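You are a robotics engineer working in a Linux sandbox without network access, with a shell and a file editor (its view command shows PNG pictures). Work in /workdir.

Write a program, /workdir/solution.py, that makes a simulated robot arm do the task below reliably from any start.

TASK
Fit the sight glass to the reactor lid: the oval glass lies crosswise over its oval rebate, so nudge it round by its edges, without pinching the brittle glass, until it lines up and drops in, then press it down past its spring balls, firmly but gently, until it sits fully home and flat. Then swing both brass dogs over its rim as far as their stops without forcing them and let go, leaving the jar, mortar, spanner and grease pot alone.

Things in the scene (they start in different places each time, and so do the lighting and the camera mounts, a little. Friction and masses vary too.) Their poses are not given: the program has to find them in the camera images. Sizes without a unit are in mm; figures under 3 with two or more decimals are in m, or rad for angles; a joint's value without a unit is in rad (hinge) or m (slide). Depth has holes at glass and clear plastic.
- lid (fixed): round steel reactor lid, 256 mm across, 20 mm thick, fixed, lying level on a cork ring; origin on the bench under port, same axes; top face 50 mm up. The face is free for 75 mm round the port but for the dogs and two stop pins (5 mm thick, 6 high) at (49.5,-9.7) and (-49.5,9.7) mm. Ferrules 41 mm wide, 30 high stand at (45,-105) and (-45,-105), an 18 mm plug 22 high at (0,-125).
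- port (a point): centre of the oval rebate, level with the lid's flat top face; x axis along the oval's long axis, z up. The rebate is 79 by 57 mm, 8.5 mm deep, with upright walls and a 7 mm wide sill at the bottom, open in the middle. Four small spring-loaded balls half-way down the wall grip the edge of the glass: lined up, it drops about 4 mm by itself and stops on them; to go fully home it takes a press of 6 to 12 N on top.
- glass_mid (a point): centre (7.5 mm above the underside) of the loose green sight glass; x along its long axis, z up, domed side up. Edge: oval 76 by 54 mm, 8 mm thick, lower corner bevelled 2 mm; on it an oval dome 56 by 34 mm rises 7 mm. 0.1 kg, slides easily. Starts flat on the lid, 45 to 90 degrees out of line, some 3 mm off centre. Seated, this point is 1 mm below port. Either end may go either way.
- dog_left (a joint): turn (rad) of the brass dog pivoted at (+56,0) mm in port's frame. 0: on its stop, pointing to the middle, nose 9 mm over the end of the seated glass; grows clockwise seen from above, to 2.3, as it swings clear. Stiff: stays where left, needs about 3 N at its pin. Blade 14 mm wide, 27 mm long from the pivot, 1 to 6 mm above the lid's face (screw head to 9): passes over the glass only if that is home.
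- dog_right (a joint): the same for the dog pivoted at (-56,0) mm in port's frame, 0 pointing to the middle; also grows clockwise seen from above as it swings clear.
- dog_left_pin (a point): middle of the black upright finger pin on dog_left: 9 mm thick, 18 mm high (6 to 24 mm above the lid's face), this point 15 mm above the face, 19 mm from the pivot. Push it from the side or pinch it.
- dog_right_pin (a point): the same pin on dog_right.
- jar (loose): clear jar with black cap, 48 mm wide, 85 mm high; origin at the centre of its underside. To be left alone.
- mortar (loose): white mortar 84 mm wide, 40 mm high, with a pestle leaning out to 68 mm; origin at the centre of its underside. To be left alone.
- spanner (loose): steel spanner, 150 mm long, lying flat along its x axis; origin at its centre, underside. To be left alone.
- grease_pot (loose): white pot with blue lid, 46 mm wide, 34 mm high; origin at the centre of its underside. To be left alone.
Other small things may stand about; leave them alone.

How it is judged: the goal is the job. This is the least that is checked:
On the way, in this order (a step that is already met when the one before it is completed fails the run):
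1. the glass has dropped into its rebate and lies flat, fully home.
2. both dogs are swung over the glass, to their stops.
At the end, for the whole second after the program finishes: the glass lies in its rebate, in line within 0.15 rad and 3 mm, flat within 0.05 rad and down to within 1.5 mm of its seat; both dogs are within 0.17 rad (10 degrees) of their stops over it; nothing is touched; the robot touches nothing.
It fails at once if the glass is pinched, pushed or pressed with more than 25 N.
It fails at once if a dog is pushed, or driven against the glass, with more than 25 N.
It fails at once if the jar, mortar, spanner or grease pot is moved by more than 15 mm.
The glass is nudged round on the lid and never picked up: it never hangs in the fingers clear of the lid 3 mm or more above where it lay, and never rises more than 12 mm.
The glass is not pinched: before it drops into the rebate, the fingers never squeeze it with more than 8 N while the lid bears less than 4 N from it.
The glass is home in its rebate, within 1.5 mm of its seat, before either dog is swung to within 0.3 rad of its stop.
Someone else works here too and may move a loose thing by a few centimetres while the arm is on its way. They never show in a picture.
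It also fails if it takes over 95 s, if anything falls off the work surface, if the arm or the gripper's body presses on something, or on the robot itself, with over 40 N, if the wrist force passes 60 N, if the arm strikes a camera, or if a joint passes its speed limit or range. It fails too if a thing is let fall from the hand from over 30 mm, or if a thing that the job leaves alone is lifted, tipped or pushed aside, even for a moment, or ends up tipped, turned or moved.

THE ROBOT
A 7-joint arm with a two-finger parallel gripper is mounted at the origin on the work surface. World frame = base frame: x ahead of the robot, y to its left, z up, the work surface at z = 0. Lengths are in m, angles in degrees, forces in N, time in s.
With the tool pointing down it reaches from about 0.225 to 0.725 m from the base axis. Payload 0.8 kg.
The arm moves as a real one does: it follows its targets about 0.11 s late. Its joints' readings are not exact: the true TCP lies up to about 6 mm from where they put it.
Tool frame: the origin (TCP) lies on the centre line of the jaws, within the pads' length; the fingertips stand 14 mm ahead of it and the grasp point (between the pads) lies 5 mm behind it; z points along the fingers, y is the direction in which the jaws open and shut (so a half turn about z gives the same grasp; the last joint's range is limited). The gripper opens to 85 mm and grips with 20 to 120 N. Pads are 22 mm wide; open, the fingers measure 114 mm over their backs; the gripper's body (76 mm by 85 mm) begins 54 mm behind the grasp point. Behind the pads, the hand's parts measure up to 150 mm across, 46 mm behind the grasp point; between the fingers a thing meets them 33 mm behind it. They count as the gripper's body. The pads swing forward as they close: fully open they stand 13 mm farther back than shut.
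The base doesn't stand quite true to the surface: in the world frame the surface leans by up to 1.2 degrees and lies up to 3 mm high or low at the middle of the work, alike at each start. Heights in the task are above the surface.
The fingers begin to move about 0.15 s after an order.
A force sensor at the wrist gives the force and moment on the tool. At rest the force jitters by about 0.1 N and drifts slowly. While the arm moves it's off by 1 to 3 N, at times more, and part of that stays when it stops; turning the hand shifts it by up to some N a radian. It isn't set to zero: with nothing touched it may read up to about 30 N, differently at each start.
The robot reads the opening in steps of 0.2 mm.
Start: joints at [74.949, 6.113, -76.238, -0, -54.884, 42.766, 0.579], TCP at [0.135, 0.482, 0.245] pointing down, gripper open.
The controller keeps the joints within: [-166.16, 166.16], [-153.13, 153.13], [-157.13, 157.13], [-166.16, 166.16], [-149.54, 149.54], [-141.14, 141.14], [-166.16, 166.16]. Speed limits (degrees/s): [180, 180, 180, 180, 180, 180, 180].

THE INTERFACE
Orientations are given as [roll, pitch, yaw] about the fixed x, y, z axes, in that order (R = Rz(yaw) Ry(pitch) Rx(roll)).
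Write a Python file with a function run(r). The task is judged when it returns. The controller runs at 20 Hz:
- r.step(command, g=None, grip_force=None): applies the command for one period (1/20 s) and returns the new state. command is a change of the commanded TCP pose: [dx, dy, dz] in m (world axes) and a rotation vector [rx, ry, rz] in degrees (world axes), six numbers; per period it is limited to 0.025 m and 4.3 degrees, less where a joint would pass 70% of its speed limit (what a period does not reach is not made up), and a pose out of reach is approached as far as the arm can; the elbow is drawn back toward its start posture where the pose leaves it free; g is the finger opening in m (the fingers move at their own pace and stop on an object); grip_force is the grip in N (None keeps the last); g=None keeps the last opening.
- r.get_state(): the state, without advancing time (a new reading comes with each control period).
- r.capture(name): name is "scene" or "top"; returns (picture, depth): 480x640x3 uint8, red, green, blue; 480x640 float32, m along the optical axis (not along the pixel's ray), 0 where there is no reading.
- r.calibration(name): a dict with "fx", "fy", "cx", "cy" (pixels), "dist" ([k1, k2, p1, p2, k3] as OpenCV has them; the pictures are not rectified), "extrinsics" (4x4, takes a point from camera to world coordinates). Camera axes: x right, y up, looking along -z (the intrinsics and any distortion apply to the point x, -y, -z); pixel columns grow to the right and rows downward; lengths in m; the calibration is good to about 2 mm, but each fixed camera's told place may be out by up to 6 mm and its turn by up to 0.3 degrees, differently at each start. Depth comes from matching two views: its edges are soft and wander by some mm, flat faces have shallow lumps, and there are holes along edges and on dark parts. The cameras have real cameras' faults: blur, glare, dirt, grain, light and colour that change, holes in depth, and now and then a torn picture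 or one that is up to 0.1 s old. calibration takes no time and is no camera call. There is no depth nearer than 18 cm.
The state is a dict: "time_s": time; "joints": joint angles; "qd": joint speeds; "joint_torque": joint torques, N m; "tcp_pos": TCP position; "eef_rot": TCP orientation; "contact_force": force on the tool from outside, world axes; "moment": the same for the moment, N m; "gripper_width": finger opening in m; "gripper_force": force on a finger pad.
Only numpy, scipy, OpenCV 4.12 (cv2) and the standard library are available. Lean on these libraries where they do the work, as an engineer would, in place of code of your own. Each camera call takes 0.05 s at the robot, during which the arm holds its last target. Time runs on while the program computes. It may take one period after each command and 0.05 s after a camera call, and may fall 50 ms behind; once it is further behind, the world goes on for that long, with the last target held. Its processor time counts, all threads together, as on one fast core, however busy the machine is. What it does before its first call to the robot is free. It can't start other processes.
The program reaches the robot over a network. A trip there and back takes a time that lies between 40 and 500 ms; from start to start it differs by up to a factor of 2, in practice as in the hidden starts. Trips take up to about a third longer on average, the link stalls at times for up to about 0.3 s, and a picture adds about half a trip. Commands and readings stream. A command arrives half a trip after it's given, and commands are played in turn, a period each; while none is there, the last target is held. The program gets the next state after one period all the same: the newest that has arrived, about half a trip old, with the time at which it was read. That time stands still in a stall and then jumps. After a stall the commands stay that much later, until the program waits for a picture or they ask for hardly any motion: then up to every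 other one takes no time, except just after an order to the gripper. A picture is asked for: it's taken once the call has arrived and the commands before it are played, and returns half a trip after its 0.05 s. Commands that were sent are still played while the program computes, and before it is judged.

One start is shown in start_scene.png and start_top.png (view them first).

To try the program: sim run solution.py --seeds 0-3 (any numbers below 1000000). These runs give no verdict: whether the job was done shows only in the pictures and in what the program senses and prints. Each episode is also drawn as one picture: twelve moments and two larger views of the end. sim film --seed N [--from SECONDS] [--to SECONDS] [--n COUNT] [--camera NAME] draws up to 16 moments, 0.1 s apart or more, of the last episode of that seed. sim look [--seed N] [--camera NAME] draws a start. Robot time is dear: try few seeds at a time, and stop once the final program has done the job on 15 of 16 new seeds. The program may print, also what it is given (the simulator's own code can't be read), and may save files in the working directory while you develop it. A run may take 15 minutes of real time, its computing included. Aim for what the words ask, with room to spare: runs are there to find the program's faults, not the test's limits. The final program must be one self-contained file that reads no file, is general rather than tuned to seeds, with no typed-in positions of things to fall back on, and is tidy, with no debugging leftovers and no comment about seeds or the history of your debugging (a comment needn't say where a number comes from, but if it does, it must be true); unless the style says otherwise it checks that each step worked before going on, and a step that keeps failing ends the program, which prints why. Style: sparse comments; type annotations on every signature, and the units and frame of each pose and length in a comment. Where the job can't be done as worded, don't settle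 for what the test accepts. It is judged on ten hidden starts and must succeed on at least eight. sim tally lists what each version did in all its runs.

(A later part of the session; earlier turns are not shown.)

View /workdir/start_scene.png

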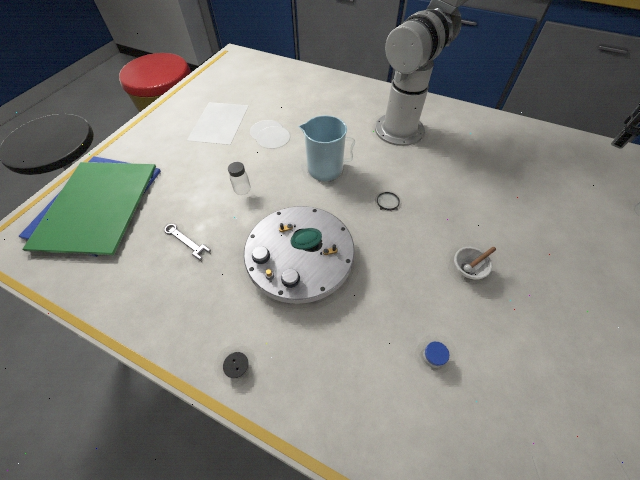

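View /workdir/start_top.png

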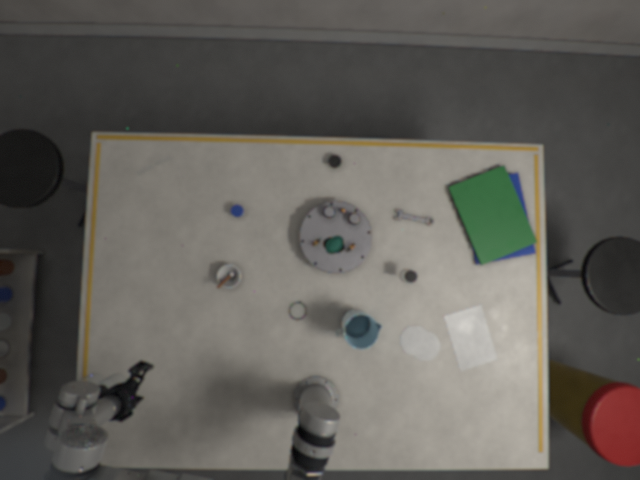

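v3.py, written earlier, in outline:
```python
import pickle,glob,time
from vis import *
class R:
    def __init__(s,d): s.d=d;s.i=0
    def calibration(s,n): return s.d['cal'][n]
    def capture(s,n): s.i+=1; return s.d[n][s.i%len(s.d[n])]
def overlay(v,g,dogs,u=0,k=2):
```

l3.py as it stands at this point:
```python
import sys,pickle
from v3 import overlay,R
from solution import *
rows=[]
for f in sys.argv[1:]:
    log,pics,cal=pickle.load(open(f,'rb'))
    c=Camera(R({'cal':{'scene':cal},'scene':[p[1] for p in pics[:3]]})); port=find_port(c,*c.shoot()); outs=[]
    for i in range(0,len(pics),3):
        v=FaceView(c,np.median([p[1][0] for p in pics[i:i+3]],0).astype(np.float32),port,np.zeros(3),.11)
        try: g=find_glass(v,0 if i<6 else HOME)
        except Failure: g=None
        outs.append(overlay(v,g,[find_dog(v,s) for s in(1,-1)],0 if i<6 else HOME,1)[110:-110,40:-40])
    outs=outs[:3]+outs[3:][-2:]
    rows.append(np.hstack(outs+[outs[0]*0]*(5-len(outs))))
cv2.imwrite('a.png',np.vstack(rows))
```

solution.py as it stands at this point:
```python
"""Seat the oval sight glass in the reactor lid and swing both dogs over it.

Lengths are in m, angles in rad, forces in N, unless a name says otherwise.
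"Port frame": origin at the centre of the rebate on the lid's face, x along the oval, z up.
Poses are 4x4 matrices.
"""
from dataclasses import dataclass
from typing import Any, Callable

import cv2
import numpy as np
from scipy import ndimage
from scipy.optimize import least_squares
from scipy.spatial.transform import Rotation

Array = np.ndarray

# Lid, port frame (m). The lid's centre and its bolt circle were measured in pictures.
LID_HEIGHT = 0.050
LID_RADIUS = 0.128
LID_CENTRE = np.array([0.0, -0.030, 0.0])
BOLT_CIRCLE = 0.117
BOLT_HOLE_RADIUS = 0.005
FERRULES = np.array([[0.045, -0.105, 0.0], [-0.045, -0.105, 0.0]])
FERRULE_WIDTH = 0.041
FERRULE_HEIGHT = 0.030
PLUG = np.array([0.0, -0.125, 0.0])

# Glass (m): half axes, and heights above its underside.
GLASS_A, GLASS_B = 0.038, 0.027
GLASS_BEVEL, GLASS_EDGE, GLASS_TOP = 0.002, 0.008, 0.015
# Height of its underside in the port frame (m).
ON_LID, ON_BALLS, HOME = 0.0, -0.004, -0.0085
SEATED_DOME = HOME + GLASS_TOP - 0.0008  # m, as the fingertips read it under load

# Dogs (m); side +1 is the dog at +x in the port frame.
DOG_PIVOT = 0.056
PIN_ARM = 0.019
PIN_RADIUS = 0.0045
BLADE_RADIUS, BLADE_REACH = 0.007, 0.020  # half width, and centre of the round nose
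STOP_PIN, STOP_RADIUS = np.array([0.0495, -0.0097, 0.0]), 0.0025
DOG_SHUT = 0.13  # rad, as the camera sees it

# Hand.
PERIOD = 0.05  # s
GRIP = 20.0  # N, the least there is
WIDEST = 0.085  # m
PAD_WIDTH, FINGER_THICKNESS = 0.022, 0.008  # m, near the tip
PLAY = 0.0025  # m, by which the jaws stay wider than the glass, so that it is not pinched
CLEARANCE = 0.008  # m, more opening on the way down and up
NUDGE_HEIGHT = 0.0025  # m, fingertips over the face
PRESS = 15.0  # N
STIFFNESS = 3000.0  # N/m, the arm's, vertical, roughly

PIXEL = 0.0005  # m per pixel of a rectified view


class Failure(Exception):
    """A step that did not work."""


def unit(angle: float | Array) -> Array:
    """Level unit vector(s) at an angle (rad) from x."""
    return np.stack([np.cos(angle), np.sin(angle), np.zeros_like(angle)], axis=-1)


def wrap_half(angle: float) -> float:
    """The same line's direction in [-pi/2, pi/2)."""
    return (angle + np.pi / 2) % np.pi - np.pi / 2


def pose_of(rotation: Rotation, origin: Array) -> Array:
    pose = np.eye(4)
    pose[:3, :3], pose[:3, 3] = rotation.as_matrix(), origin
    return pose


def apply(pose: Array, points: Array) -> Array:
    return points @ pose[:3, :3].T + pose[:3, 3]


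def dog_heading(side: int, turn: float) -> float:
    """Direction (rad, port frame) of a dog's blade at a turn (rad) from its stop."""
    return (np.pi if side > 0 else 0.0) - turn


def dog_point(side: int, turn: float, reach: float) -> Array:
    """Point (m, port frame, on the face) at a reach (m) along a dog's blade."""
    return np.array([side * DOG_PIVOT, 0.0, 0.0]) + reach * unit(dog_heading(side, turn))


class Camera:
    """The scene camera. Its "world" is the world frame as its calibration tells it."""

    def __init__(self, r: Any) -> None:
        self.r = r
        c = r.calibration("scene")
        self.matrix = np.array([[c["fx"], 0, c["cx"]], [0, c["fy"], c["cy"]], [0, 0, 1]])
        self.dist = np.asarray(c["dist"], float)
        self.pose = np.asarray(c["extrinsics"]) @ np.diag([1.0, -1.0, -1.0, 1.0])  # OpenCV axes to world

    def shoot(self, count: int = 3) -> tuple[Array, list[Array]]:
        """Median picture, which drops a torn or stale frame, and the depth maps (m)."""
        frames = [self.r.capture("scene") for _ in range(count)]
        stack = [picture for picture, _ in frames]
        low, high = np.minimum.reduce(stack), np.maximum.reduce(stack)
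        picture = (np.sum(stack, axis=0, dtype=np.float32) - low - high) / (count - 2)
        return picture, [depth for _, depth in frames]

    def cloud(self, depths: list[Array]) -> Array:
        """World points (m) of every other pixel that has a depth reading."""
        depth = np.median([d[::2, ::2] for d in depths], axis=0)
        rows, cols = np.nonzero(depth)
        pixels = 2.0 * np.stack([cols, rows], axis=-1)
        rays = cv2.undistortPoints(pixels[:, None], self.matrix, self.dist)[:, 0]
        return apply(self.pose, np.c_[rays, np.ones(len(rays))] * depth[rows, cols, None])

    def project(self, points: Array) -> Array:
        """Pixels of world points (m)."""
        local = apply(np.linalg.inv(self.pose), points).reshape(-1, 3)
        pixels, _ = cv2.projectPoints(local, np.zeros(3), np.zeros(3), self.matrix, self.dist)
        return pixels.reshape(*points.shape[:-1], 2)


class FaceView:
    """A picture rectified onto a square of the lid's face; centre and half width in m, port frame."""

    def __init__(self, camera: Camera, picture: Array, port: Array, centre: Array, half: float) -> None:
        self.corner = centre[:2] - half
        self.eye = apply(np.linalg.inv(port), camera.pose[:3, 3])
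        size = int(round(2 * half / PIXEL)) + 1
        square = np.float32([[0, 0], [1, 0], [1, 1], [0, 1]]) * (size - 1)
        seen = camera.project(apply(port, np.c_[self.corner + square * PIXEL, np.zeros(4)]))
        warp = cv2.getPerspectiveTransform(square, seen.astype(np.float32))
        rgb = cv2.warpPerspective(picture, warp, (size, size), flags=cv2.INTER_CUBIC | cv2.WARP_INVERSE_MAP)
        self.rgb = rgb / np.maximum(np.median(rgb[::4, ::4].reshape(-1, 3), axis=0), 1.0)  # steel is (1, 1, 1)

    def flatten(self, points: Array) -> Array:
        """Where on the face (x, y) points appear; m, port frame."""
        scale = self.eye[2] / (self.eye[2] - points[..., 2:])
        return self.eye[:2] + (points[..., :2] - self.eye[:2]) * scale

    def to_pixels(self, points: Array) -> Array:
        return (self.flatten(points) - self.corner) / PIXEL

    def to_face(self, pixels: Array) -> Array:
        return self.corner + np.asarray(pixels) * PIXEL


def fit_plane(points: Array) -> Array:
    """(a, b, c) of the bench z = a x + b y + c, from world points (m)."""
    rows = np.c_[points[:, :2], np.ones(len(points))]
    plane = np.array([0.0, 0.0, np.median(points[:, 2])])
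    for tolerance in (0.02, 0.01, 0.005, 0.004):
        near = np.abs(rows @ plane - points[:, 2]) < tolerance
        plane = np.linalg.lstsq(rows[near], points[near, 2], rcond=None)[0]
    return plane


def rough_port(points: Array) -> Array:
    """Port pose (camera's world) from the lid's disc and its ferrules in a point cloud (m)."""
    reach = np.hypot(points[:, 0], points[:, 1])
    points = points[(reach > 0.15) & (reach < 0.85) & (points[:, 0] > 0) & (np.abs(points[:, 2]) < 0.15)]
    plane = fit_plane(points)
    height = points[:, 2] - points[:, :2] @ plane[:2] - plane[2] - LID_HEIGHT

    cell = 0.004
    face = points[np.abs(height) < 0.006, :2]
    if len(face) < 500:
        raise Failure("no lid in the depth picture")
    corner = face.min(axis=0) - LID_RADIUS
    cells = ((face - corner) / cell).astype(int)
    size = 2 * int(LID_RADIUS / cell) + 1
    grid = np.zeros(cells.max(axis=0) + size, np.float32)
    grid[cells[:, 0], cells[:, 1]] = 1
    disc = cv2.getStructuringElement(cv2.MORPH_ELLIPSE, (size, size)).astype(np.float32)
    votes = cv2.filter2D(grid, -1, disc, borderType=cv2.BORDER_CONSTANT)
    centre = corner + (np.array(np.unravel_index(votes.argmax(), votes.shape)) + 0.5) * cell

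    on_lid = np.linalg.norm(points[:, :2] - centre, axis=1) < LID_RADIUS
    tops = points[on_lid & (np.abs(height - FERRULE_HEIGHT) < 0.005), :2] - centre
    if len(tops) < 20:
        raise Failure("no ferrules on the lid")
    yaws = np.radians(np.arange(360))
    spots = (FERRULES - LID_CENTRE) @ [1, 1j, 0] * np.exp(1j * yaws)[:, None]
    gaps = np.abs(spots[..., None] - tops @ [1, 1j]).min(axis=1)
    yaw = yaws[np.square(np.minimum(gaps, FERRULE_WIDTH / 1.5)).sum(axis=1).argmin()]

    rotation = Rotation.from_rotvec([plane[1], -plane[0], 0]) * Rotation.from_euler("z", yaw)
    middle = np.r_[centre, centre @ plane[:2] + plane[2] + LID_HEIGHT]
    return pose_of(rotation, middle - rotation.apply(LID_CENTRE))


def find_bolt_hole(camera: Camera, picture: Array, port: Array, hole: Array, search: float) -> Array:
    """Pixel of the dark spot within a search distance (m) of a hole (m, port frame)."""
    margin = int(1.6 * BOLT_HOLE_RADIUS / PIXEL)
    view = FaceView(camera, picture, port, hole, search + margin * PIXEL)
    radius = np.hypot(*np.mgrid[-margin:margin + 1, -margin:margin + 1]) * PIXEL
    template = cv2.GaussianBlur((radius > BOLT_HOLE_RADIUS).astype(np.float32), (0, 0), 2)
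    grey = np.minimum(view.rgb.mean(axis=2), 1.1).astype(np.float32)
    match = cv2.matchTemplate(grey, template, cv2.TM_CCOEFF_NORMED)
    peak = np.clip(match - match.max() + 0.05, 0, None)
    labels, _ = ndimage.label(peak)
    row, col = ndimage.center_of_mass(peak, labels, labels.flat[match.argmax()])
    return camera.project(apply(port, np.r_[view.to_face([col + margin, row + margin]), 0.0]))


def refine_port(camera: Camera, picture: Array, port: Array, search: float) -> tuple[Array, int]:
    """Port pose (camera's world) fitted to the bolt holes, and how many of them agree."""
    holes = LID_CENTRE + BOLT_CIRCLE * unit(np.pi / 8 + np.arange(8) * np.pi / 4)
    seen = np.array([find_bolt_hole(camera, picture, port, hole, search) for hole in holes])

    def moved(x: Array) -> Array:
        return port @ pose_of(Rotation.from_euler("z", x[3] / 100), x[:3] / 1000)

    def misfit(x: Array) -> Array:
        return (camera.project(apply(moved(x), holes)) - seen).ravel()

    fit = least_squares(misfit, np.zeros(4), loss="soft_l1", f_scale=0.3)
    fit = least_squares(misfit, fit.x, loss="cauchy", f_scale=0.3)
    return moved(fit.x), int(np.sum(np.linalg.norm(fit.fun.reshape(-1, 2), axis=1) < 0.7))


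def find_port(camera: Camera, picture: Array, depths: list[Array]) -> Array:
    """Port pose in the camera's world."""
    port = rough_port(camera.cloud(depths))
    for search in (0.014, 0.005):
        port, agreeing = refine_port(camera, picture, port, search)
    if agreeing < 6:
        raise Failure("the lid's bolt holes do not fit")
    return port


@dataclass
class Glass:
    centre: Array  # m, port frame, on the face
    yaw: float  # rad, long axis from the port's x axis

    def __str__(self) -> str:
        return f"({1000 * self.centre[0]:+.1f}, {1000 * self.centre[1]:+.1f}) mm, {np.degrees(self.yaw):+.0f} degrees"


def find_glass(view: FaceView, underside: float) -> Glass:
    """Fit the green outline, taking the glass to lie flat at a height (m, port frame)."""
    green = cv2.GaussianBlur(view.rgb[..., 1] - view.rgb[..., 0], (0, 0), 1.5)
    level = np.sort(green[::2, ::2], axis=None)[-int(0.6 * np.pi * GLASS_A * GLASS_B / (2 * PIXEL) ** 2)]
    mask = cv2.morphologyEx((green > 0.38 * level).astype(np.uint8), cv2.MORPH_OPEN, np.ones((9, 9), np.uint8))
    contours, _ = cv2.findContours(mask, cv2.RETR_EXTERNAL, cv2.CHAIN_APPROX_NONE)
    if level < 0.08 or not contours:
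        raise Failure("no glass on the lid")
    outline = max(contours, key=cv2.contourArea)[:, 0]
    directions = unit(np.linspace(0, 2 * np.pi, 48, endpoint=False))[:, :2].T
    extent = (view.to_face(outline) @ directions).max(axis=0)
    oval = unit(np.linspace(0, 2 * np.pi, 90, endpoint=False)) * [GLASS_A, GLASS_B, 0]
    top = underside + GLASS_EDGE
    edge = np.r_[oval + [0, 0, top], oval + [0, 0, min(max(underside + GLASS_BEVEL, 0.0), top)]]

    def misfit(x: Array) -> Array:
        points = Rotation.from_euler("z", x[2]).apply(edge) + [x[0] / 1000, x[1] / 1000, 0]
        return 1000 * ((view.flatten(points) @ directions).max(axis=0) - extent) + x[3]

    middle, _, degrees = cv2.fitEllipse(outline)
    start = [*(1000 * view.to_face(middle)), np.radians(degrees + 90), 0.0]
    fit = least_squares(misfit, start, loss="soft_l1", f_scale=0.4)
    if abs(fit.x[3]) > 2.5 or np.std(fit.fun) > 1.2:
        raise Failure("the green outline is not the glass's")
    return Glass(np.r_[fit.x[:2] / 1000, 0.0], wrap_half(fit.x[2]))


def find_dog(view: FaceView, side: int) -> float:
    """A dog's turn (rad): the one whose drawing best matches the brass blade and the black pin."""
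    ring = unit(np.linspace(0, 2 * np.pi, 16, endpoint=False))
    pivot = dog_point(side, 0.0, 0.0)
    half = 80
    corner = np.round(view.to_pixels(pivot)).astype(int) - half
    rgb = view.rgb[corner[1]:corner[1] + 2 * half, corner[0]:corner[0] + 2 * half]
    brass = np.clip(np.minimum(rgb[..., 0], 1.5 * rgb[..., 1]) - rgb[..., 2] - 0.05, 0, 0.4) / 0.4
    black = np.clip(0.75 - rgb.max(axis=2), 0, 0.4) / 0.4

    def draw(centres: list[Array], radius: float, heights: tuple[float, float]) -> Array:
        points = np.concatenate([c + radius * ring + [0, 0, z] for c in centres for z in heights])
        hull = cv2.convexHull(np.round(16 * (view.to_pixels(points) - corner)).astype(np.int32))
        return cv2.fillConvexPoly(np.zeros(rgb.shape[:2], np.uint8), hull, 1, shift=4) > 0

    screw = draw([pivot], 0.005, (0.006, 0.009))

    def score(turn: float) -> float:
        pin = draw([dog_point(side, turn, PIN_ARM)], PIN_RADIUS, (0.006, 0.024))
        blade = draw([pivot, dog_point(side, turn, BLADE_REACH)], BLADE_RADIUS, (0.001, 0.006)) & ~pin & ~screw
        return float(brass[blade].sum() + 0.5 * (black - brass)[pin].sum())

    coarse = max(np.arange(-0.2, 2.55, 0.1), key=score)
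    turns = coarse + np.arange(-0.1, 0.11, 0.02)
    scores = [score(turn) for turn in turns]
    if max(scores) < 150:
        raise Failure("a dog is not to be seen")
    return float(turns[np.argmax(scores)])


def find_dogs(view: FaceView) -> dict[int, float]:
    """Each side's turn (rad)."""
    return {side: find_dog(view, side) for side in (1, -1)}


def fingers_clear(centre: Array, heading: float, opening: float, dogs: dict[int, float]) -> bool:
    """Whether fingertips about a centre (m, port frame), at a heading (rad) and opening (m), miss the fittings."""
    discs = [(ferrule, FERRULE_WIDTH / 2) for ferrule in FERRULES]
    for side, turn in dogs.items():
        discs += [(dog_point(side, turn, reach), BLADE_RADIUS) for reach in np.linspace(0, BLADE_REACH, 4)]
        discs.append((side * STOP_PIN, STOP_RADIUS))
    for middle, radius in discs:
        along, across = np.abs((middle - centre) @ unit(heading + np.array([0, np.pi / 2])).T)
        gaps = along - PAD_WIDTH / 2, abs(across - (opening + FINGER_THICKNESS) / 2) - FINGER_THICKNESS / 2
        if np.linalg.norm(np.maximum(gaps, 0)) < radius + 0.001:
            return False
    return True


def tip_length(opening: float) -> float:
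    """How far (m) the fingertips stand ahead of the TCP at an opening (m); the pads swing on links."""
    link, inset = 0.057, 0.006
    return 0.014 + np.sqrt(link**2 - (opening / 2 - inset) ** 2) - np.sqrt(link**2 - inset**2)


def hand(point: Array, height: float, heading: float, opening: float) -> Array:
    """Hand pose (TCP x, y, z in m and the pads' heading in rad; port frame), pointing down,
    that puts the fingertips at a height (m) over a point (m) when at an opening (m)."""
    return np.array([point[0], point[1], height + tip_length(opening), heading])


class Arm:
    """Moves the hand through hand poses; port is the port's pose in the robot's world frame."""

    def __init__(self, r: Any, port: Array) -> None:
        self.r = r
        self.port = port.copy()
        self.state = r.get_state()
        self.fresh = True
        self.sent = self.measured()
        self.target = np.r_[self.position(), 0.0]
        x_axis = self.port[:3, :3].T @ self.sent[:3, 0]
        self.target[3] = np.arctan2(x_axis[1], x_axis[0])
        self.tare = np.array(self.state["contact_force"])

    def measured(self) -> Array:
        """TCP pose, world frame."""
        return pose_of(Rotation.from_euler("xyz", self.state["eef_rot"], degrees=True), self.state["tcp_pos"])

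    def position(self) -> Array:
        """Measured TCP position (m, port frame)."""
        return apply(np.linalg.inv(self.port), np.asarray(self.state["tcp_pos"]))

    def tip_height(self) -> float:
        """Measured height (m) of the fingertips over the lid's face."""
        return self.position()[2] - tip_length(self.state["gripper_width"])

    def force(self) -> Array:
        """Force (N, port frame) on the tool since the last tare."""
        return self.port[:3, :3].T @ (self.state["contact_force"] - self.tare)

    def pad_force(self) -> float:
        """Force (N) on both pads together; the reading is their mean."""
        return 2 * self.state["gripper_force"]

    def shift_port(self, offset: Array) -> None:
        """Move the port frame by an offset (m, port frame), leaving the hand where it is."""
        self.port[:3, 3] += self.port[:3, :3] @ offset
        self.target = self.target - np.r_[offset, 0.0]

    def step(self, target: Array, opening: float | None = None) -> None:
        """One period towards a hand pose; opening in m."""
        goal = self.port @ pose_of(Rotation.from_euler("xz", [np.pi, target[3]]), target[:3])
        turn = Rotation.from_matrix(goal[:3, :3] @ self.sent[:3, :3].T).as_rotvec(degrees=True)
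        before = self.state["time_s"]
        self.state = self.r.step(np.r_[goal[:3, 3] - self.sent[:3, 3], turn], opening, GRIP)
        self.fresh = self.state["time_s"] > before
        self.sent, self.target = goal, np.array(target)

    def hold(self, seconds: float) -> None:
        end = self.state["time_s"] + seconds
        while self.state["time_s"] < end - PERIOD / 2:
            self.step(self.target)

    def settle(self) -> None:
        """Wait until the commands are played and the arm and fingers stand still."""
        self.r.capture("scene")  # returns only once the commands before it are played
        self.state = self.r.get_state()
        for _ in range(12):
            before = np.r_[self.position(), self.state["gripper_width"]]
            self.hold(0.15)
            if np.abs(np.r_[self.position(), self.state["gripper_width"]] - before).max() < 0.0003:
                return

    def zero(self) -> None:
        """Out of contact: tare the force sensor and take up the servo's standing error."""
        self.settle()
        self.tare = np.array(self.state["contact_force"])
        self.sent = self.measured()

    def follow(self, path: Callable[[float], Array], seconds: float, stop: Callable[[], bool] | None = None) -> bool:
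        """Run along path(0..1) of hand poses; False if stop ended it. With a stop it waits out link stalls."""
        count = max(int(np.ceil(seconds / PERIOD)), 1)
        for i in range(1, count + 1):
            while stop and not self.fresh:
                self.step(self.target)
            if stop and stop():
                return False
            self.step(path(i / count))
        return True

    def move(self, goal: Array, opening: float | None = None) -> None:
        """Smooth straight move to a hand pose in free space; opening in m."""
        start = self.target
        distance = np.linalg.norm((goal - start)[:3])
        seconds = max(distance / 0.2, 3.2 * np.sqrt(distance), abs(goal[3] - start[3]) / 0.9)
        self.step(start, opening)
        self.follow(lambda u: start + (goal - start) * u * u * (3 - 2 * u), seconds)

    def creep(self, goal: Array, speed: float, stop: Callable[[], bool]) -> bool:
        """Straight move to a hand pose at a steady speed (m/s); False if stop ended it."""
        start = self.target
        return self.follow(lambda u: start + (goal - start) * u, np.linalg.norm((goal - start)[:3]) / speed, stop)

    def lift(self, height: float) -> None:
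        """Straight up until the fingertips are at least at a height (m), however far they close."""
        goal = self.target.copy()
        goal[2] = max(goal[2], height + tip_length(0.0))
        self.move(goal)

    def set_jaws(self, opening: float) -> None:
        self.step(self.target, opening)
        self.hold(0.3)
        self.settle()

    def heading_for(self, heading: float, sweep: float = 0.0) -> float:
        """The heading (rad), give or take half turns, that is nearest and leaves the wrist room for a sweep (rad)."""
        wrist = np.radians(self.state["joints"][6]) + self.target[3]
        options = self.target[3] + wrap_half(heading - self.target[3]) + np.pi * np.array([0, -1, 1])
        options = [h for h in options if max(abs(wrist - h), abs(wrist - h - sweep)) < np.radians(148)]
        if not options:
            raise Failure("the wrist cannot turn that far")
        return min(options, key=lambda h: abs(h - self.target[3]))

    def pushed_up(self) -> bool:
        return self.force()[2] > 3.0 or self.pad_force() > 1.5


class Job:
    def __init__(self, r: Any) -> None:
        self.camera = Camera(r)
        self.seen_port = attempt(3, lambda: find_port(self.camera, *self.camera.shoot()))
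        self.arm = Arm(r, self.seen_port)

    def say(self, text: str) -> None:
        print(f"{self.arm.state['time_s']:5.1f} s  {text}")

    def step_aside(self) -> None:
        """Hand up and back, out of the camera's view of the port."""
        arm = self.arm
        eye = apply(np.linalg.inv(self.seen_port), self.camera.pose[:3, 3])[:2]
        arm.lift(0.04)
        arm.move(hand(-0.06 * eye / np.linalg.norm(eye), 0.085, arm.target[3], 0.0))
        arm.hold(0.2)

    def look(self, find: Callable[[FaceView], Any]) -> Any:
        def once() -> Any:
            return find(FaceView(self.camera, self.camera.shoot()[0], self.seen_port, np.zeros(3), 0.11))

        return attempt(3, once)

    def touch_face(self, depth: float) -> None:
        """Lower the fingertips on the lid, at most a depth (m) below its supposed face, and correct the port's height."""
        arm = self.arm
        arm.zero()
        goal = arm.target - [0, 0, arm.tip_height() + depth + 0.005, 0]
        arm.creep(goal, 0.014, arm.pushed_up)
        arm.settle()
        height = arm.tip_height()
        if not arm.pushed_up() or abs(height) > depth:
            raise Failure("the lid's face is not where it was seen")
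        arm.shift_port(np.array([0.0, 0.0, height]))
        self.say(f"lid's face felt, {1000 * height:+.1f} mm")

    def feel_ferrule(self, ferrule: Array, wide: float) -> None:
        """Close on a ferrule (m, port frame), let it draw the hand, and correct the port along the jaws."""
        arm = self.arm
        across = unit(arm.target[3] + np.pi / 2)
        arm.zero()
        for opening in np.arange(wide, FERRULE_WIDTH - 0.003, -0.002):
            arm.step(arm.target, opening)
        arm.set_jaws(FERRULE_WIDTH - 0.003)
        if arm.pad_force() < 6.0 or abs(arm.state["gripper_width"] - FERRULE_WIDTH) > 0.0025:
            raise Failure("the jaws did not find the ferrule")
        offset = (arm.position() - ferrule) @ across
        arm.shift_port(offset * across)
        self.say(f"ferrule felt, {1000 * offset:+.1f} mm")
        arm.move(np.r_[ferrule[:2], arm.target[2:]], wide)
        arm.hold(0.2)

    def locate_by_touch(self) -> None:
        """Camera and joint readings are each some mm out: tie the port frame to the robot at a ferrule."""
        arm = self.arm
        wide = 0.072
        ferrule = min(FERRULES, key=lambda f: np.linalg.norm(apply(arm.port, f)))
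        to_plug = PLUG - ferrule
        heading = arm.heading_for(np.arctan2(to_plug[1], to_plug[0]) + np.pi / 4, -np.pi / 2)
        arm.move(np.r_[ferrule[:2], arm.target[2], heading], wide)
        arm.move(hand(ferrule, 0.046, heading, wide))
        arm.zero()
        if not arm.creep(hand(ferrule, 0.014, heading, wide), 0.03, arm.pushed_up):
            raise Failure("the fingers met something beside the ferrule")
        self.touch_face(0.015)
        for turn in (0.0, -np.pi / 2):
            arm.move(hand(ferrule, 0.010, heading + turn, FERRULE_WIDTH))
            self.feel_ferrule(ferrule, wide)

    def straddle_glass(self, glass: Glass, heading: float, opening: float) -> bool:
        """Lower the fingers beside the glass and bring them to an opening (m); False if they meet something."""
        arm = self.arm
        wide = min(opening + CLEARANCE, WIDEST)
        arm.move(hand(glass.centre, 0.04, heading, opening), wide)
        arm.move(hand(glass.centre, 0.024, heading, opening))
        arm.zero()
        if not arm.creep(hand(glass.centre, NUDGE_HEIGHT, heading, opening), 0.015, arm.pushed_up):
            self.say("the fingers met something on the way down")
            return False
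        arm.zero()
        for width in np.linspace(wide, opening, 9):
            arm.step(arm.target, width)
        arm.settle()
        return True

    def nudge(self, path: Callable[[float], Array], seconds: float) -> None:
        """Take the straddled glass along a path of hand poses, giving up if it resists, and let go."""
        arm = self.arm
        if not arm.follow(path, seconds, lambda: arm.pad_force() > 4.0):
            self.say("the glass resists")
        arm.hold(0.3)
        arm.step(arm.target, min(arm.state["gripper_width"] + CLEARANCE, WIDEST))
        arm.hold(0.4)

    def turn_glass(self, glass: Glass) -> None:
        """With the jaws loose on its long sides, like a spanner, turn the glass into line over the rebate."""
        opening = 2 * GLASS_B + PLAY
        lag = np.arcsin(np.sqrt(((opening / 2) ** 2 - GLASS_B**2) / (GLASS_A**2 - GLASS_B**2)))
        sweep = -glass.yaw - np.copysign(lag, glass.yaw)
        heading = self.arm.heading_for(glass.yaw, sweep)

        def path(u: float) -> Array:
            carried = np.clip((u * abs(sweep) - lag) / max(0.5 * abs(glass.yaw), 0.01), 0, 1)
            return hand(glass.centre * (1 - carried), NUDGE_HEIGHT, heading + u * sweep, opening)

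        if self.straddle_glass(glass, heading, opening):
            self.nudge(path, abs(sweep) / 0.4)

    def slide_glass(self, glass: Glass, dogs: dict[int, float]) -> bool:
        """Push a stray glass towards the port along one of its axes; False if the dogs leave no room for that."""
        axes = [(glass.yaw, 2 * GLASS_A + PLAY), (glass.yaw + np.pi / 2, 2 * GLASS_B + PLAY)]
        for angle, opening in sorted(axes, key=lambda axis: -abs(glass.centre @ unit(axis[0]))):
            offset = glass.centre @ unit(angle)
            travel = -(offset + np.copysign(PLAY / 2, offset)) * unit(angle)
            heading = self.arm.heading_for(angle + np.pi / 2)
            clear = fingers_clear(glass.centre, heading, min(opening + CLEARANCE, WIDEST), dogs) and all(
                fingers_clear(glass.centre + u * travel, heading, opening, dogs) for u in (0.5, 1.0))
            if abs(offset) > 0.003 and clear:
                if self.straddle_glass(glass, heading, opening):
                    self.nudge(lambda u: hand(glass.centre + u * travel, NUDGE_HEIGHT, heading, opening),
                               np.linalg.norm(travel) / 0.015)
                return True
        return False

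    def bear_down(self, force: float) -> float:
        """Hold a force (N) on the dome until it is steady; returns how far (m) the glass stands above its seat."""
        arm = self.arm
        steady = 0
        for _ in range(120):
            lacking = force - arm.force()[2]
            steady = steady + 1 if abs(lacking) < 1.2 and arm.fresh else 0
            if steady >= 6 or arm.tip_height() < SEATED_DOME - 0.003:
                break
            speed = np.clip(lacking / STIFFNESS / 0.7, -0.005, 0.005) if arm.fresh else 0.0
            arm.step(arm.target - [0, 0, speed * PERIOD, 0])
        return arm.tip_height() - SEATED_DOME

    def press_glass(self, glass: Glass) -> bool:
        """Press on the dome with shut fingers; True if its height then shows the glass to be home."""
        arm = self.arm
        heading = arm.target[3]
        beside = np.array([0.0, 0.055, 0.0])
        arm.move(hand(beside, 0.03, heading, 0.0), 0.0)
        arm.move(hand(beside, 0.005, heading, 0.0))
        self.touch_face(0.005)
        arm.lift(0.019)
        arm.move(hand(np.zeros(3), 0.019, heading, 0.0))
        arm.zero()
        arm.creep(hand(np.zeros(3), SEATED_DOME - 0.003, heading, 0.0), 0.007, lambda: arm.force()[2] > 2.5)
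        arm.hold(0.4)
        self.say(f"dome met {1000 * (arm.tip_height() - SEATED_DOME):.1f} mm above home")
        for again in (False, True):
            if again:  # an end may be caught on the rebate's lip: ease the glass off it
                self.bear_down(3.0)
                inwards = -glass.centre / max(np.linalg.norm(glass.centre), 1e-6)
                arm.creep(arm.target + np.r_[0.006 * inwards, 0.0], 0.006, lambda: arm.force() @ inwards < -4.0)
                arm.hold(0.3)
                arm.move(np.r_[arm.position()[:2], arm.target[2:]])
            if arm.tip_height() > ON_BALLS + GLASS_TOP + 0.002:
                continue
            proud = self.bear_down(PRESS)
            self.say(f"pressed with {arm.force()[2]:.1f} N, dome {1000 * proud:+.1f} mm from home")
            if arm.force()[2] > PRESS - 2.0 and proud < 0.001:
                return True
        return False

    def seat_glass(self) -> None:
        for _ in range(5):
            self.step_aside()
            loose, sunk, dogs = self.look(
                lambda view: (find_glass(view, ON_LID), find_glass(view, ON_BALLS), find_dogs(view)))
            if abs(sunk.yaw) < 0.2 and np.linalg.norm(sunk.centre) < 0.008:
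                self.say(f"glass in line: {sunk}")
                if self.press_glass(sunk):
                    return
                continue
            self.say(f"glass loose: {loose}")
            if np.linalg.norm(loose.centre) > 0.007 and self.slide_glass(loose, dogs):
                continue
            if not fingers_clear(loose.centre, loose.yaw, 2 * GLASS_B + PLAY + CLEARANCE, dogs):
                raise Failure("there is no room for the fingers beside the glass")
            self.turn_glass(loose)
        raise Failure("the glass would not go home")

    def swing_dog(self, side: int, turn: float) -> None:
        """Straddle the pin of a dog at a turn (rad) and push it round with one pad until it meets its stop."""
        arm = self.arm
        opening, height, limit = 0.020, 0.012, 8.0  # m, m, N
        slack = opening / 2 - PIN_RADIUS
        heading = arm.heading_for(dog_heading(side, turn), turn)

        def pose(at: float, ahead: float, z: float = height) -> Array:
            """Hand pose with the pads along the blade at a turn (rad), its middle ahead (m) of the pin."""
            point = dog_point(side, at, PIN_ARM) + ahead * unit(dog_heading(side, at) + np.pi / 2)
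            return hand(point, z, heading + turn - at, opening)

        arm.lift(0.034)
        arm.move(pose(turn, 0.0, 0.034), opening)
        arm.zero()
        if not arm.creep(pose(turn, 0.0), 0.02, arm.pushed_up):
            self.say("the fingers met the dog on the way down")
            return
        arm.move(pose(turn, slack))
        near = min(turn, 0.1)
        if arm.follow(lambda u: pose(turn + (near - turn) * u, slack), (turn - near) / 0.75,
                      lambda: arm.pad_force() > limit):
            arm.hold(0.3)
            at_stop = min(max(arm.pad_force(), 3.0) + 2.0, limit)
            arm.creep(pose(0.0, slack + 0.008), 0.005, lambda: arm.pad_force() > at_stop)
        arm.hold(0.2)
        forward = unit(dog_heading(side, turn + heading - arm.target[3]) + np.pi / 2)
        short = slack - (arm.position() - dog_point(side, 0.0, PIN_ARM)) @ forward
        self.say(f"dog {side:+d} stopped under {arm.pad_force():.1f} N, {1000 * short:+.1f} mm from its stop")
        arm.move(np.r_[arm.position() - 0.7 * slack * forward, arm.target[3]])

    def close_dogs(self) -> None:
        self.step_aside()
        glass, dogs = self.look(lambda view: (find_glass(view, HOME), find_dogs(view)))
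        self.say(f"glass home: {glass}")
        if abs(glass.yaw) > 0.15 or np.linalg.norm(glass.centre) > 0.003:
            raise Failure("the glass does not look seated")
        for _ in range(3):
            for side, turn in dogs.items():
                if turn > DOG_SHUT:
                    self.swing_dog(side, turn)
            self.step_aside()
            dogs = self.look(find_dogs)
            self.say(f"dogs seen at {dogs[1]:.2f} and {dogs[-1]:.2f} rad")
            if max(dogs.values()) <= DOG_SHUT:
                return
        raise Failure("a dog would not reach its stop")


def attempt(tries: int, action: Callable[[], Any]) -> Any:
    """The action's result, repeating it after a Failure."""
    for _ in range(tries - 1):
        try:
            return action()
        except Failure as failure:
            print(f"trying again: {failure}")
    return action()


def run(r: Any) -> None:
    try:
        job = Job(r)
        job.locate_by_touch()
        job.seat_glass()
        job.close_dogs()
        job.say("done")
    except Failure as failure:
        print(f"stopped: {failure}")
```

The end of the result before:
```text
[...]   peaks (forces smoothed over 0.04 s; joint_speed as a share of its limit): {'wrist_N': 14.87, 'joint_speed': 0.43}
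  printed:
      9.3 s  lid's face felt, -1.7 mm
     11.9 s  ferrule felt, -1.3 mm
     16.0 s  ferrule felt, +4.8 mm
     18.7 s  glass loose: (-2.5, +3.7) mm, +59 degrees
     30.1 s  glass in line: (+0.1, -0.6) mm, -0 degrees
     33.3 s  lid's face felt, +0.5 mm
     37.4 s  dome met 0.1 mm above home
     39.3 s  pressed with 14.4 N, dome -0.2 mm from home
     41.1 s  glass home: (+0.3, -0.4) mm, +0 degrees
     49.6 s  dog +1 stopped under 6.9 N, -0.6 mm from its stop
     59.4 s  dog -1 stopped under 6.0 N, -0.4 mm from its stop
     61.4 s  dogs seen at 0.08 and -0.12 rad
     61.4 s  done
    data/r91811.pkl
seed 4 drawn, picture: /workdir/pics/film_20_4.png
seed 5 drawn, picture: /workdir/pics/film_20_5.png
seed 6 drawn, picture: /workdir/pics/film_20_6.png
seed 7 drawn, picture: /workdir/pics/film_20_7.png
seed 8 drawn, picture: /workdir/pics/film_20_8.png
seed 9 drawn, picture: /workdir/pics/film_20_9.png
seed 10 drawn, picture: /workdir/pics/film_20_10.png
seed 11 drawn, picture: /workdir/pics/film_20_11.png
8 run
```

```bash
cd /workdir; cat > l5.py <<'E'
import pickle,sys,re
from v3 import R
from solution import *
np.set_printoptions(precision=1,suppress=True,linewidth=220)
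D=[]
for f in sys.argv[1:]:
    log,pics,cal=pickle.load(open(f,'rb'))
    out=[];pk={}
    for tag,_,tg,port,tare,s in log:
        k='/'.join(tag.split('/')[1:3]) if 'turn_glass' in tag or 'locate' in tag else tag.split('/')[min(1,len(tag.split('/'))-1)]
        pk[k]=np.maximum(pk.get(k,0),[2*s['gripper_force'],np.linalg.norm(s['contact_force']-tare)])
        if re.search('press_glass/(creep|hold|bear)',tag) and s['gripper_force']>0: out.append('%.1f:%.1f'%(1000*(apply(np.linalg.inv(port),s['tcp_pos'])[2]-.014),2*s['gripper_force']))
    print(f,' '.join(out[:22])); print('    ',{k:v for k,v in pk.items() if v[0]>0}.__str__().replace('array',''))
    a,b=[np.median([p[1][0] for p in q],0).astype(np.float32) for q in(pics[:3],pics[-3:])]
    D.append(np.clip(128+2*(b*a.mean()/b.mean()-a),0,255).astype(np.uint8)[60:420,100:560,::-1])
while len(D)%4: D.append(D[0]*0)
cv2.imwrite('b.png',np.vstack([np.hstack(D[i:i+4]) for i in range(0,len(D),4)]))
E
F="data/r12269.pkl data/r3508.pkl data/r98995.pkl data/r89466.pkl data/r29131.pkl data/r4654.pkl data/r588.pkl data/r91811.pkl"; echo $F > F; python3 l5.py $F; python3 l3.py $F
```

View /workdir/a.png

View /workdir/b.png

```text
data/r12269.pkl 8.0:1.2 7.9:1.4 7.8:2.7 7.8:3.3 7.6:4.3 7.4:5.3 6.8:3.3 6.0:2.5 5.9:2.2 5.8:4.4 5.8:4.4 5.8:4.2 5.8:3.4 5.8:3.7 5.8:4.3 5.8:5.2 5.7:6.1 5.7:6.8 5.7:7.3 5.7:7.8 5.7:8.3 5.7:8.7
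     {'move': ([6.7, 7.3]), 'move/follow': ([6.7, 7.2]), 'touch_face/creep': ([7.5, 6.7]), 'touch_face/settle': ([6.6, 7.2]), 'feel_ferrule/set_jaws': ([43.4,  5.7]), 'feel_ferrule/move': ([43.5,  6.2]), 'feel_ferrule/hold': ([0.2, 1.4]), 'step_aside': ([14.2, 14.8]), 'turn_glass/nudge': ([0.7, 1.6]), 'press_glass': ([14.1, 14.7]), 'swing_dog': ([6.5, 7.9])}
data/r3508.pkl 8.0:0.5 7.9:1.1 7.8:2.2 7.7:3.1 7.7:3.9 7.4:0.8 6.6:2.5 6.0:2.2 5.7:5.1 5.8:4.4 5.8:2.8 5.8:3.8 5.8:2.8 5.8:3.8 5.7:4.8 5.7:5.4 5.7:5.9 5.7:6.8 5.7:7.3 5.7:7.9 5.6:8.5 5.6:8.8
     {'move': ([8.8, 9.3]), 'move/follow': ([8.9, 9.5]), 'touch_face/creep': ([5.5, 4.8]), 'touch_face/settle': ([8.8, 9.3]), 'feel_ferrule': ([3.9, 3.1]), 'feel_ferrule/set_jaws': ([41. , 11.7]), 'feel_ferrule/move': ([41.2,  9.1]), 'feel_ferrule/hold': ([0.6, 6. ]), 'step_aside': ([14.1, 14.9]), 'turn_glass/nudge': ([0.8, 1.3]), 'press_glass': ([13.9, 14.7]), 'swing_dog': ([6.4, 8.2])}
data/r98995.pkl 7.7:1.1 7.7:1.1 7.6:2.3 7.5:3.1 7.4:4.0 7.1:5.8 6.6:3.1 6.1:1.4 5.7:1.0 5.6:1.4 5.7:0.7 5.6:1.3 5.6:0.8 5.6:1.3 5.6:1.1 5.6:2.0 5.5:2.4 5.5:3.2 5.5:4.3 5.5:5.0 5.4:6.2 5.4:6.7
     {'move': ([6.3, 6.5]), 'move/follow': ([6.4, 6.6]), 'touch_face/creep': ([4.2, 3.6]), 'touch_face/settle': ([6.3, 6.5]), 'feel_ferrule': ([1.7, 1.8]), 'feel_ferrule/set_jaws': ([40.6, 10.5]), 'feel_ferrule/move': ([40.6,  9.3]), 'step_aside': ([14.2, 14.8]), 'turn_glass/nudge': ([0.6, 1.5]), 'press_glass': ([14. , 14.6]), 'swing_dog': ([6. , 7.8])}
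data/r89466.pkl 8.5:0.4 8.3:1.0 8.2:1.6 8.1:2.3 7.9:3.7 7.9:4.4 7.7:2.7 6.8:4.6 6.2:1.4 5.9:1.2 5.9:1.2 5.9:1.4 5.9:1.5 5.9:1.4 5.9:1.4 5.9:1.5 5.9:1.5 5.9:2.4 5.8:2.7 5.8:3.8 5.8:4.4 5.8:5.3
     {'move': ([8.9, 9.1]), 'move/follow': ([8.9, 9.2]), 'touch_face/creep': ([4.3, 4.1]), 'touch_face/settle': ([8.9, 9. ]), 'feel_ferrule/set_jaws': ([42.8,  4. ]), 'feel_ferrule/move': ([42.9,  4.8]), 'step_aside': ([14.5, 14.6]), 'turn_glass/nudge': ([0.8, 1.7]), 'press_glass': ([14.4, 14.3]), 'swing_dog': ([7.2, 8.4])}
data/r29131.pkl 7.7:1.3 7.6:1.3 7.5:2.6 7.5:3.3 7.4:4.6 7.3:1.4 6.4:4.1 6.0:2.2 5.7:1.6 5.6:1.8 5.6:2.2 5.6:2.0 5.6:2.1 5.6:2.0 5.6:2.4 5.6:2.7 5.5:3.6 5.5:4.2 5.5:5.3 5.5:6.1 5.5:6.1 5.5:6.1
     {'move': ([9. , 9.3]), 'move/follow': ([9. , 9.6]), 'touch_face/creep': ([5. , 5.1]), 'touch_face/settle': ([9.1, 9.5]), 'feel_ferrule': ([0.3, 0.6]), 'feel_ferrule/set_jaws': ([42. , 11.7]), 'feel_ferrule/move': ([42. , 11.7]), 'step_aside': ([14.7, 14.7]), 'turn_glass/nudge': ([0.6, 2.3]), 'press_glass': ([14.5, 14.6]), 'swing_dog': ([6.2, 7.2])}
data/r4654.pkl 7.8:0.2 7.8:0.1 7.8:0.3 7.8:0.5 7.6:1.5 7.6:1.8 7.5:2.6 7.4:2.8 6.9:2.9 6.4:3.1 6.0:1.9 5.4:7.1 5.6:2.2 5.5:4.0 5.5:3.5 5.5:3.1 5.5:4.5 5.5:3.8 5.5:5.2 5.5:6.2 5.4:6.7 5.4:7.3
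     {'move': ([7. , 7.5]), 'move/follow': ([7.1, 7.6]), 'touch_face/creep': ([3.5, 3.3]), 'touch_face/settle': ([7.4, 7.8]), 'feel_ferrule': ([10.4, 14.3]), 'feel_ferrule/set_jaws': ([42.3, 20.9]), 'feel_ferrule/move': ([42.1, 18.3]), 'feel_ferrule/hold': ([38.6, 18.3]), 'step_aside': ([14.1, 14.8]), 'turn_glass/nudge': ([0.7, 2. ]), 'press_glass': ([13.9, 14.6]), 'swing_dog': ([6.2, 8.5])}
data/r588.pkl 7.8:0.2 7.6:1.2 7.6:1.6 7.5:2.6 7.4:3.3 7.2:3.7 6.9:3.3 6.6:2.9 5.9:1.8 5.5:3.9 5.6:1.3 5.5:3.2 5.6:1.7 5.6:2.4 5.6:1.8 5.6:2.3 5.5:3.1 5.5:3.5 5.5:4.6 5.5:5.5 5.4:6.3 5.4:6.9
     {'move': ([8.5, 8.9]), 'move/follow': ([8.6, 8.9]), 'touch_face/creep': ([3.5, 3.8]), 'touch_face/settle': ([8.4, 8.8]), 'feel_ferrule/set_jaws': ([42.4,  7.1]), 'feel_ferrule/move': ([42.1,  7.1]), 'step_aside': ([14.5, 15. ]), 'turn_glass/nudge': ([0.7, 1.5]), 'press_glass': ([14.4, 14.8]), 'swing_dog': ([6.3, 8.2])}
data/r91811.pkl 8.0:0.3 7.9:1.3 7.8:1.7 7.7:2.9 7.6:3.8 7.4:3.5 6.8:2.9 6.3:1.8 5.9:1.4 5.9:1.1 5.8:2.1 5.8:1.4 5.8:1.9 5.8:1.4 5.8:2.0 5.8:1.8 5.8:2.7 5.7:3.5 5.7:4.3 5.7:5.5 5.7:6.5 5.6:7.2
     {'move': ([9.1, 9.6]), 'move/follow': ([9.2, 9.7]), 'touch_face/creep': ([3.5, 4. ]), 'touch_face/settle': ([9.2, 9.5]), 'feel_ferrule/set_jaws': ([42.3,  8.5]), 'feel_ferrule/move': ([42.2,  8.5]), 'step_aside': ([14.4, 14.9]), 'turn_glass/nudge': ([0.6, 1.2]), 'press_glass': ([14.3, 14.8]), 'swing_dog': ([7. , 8.2])}
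```

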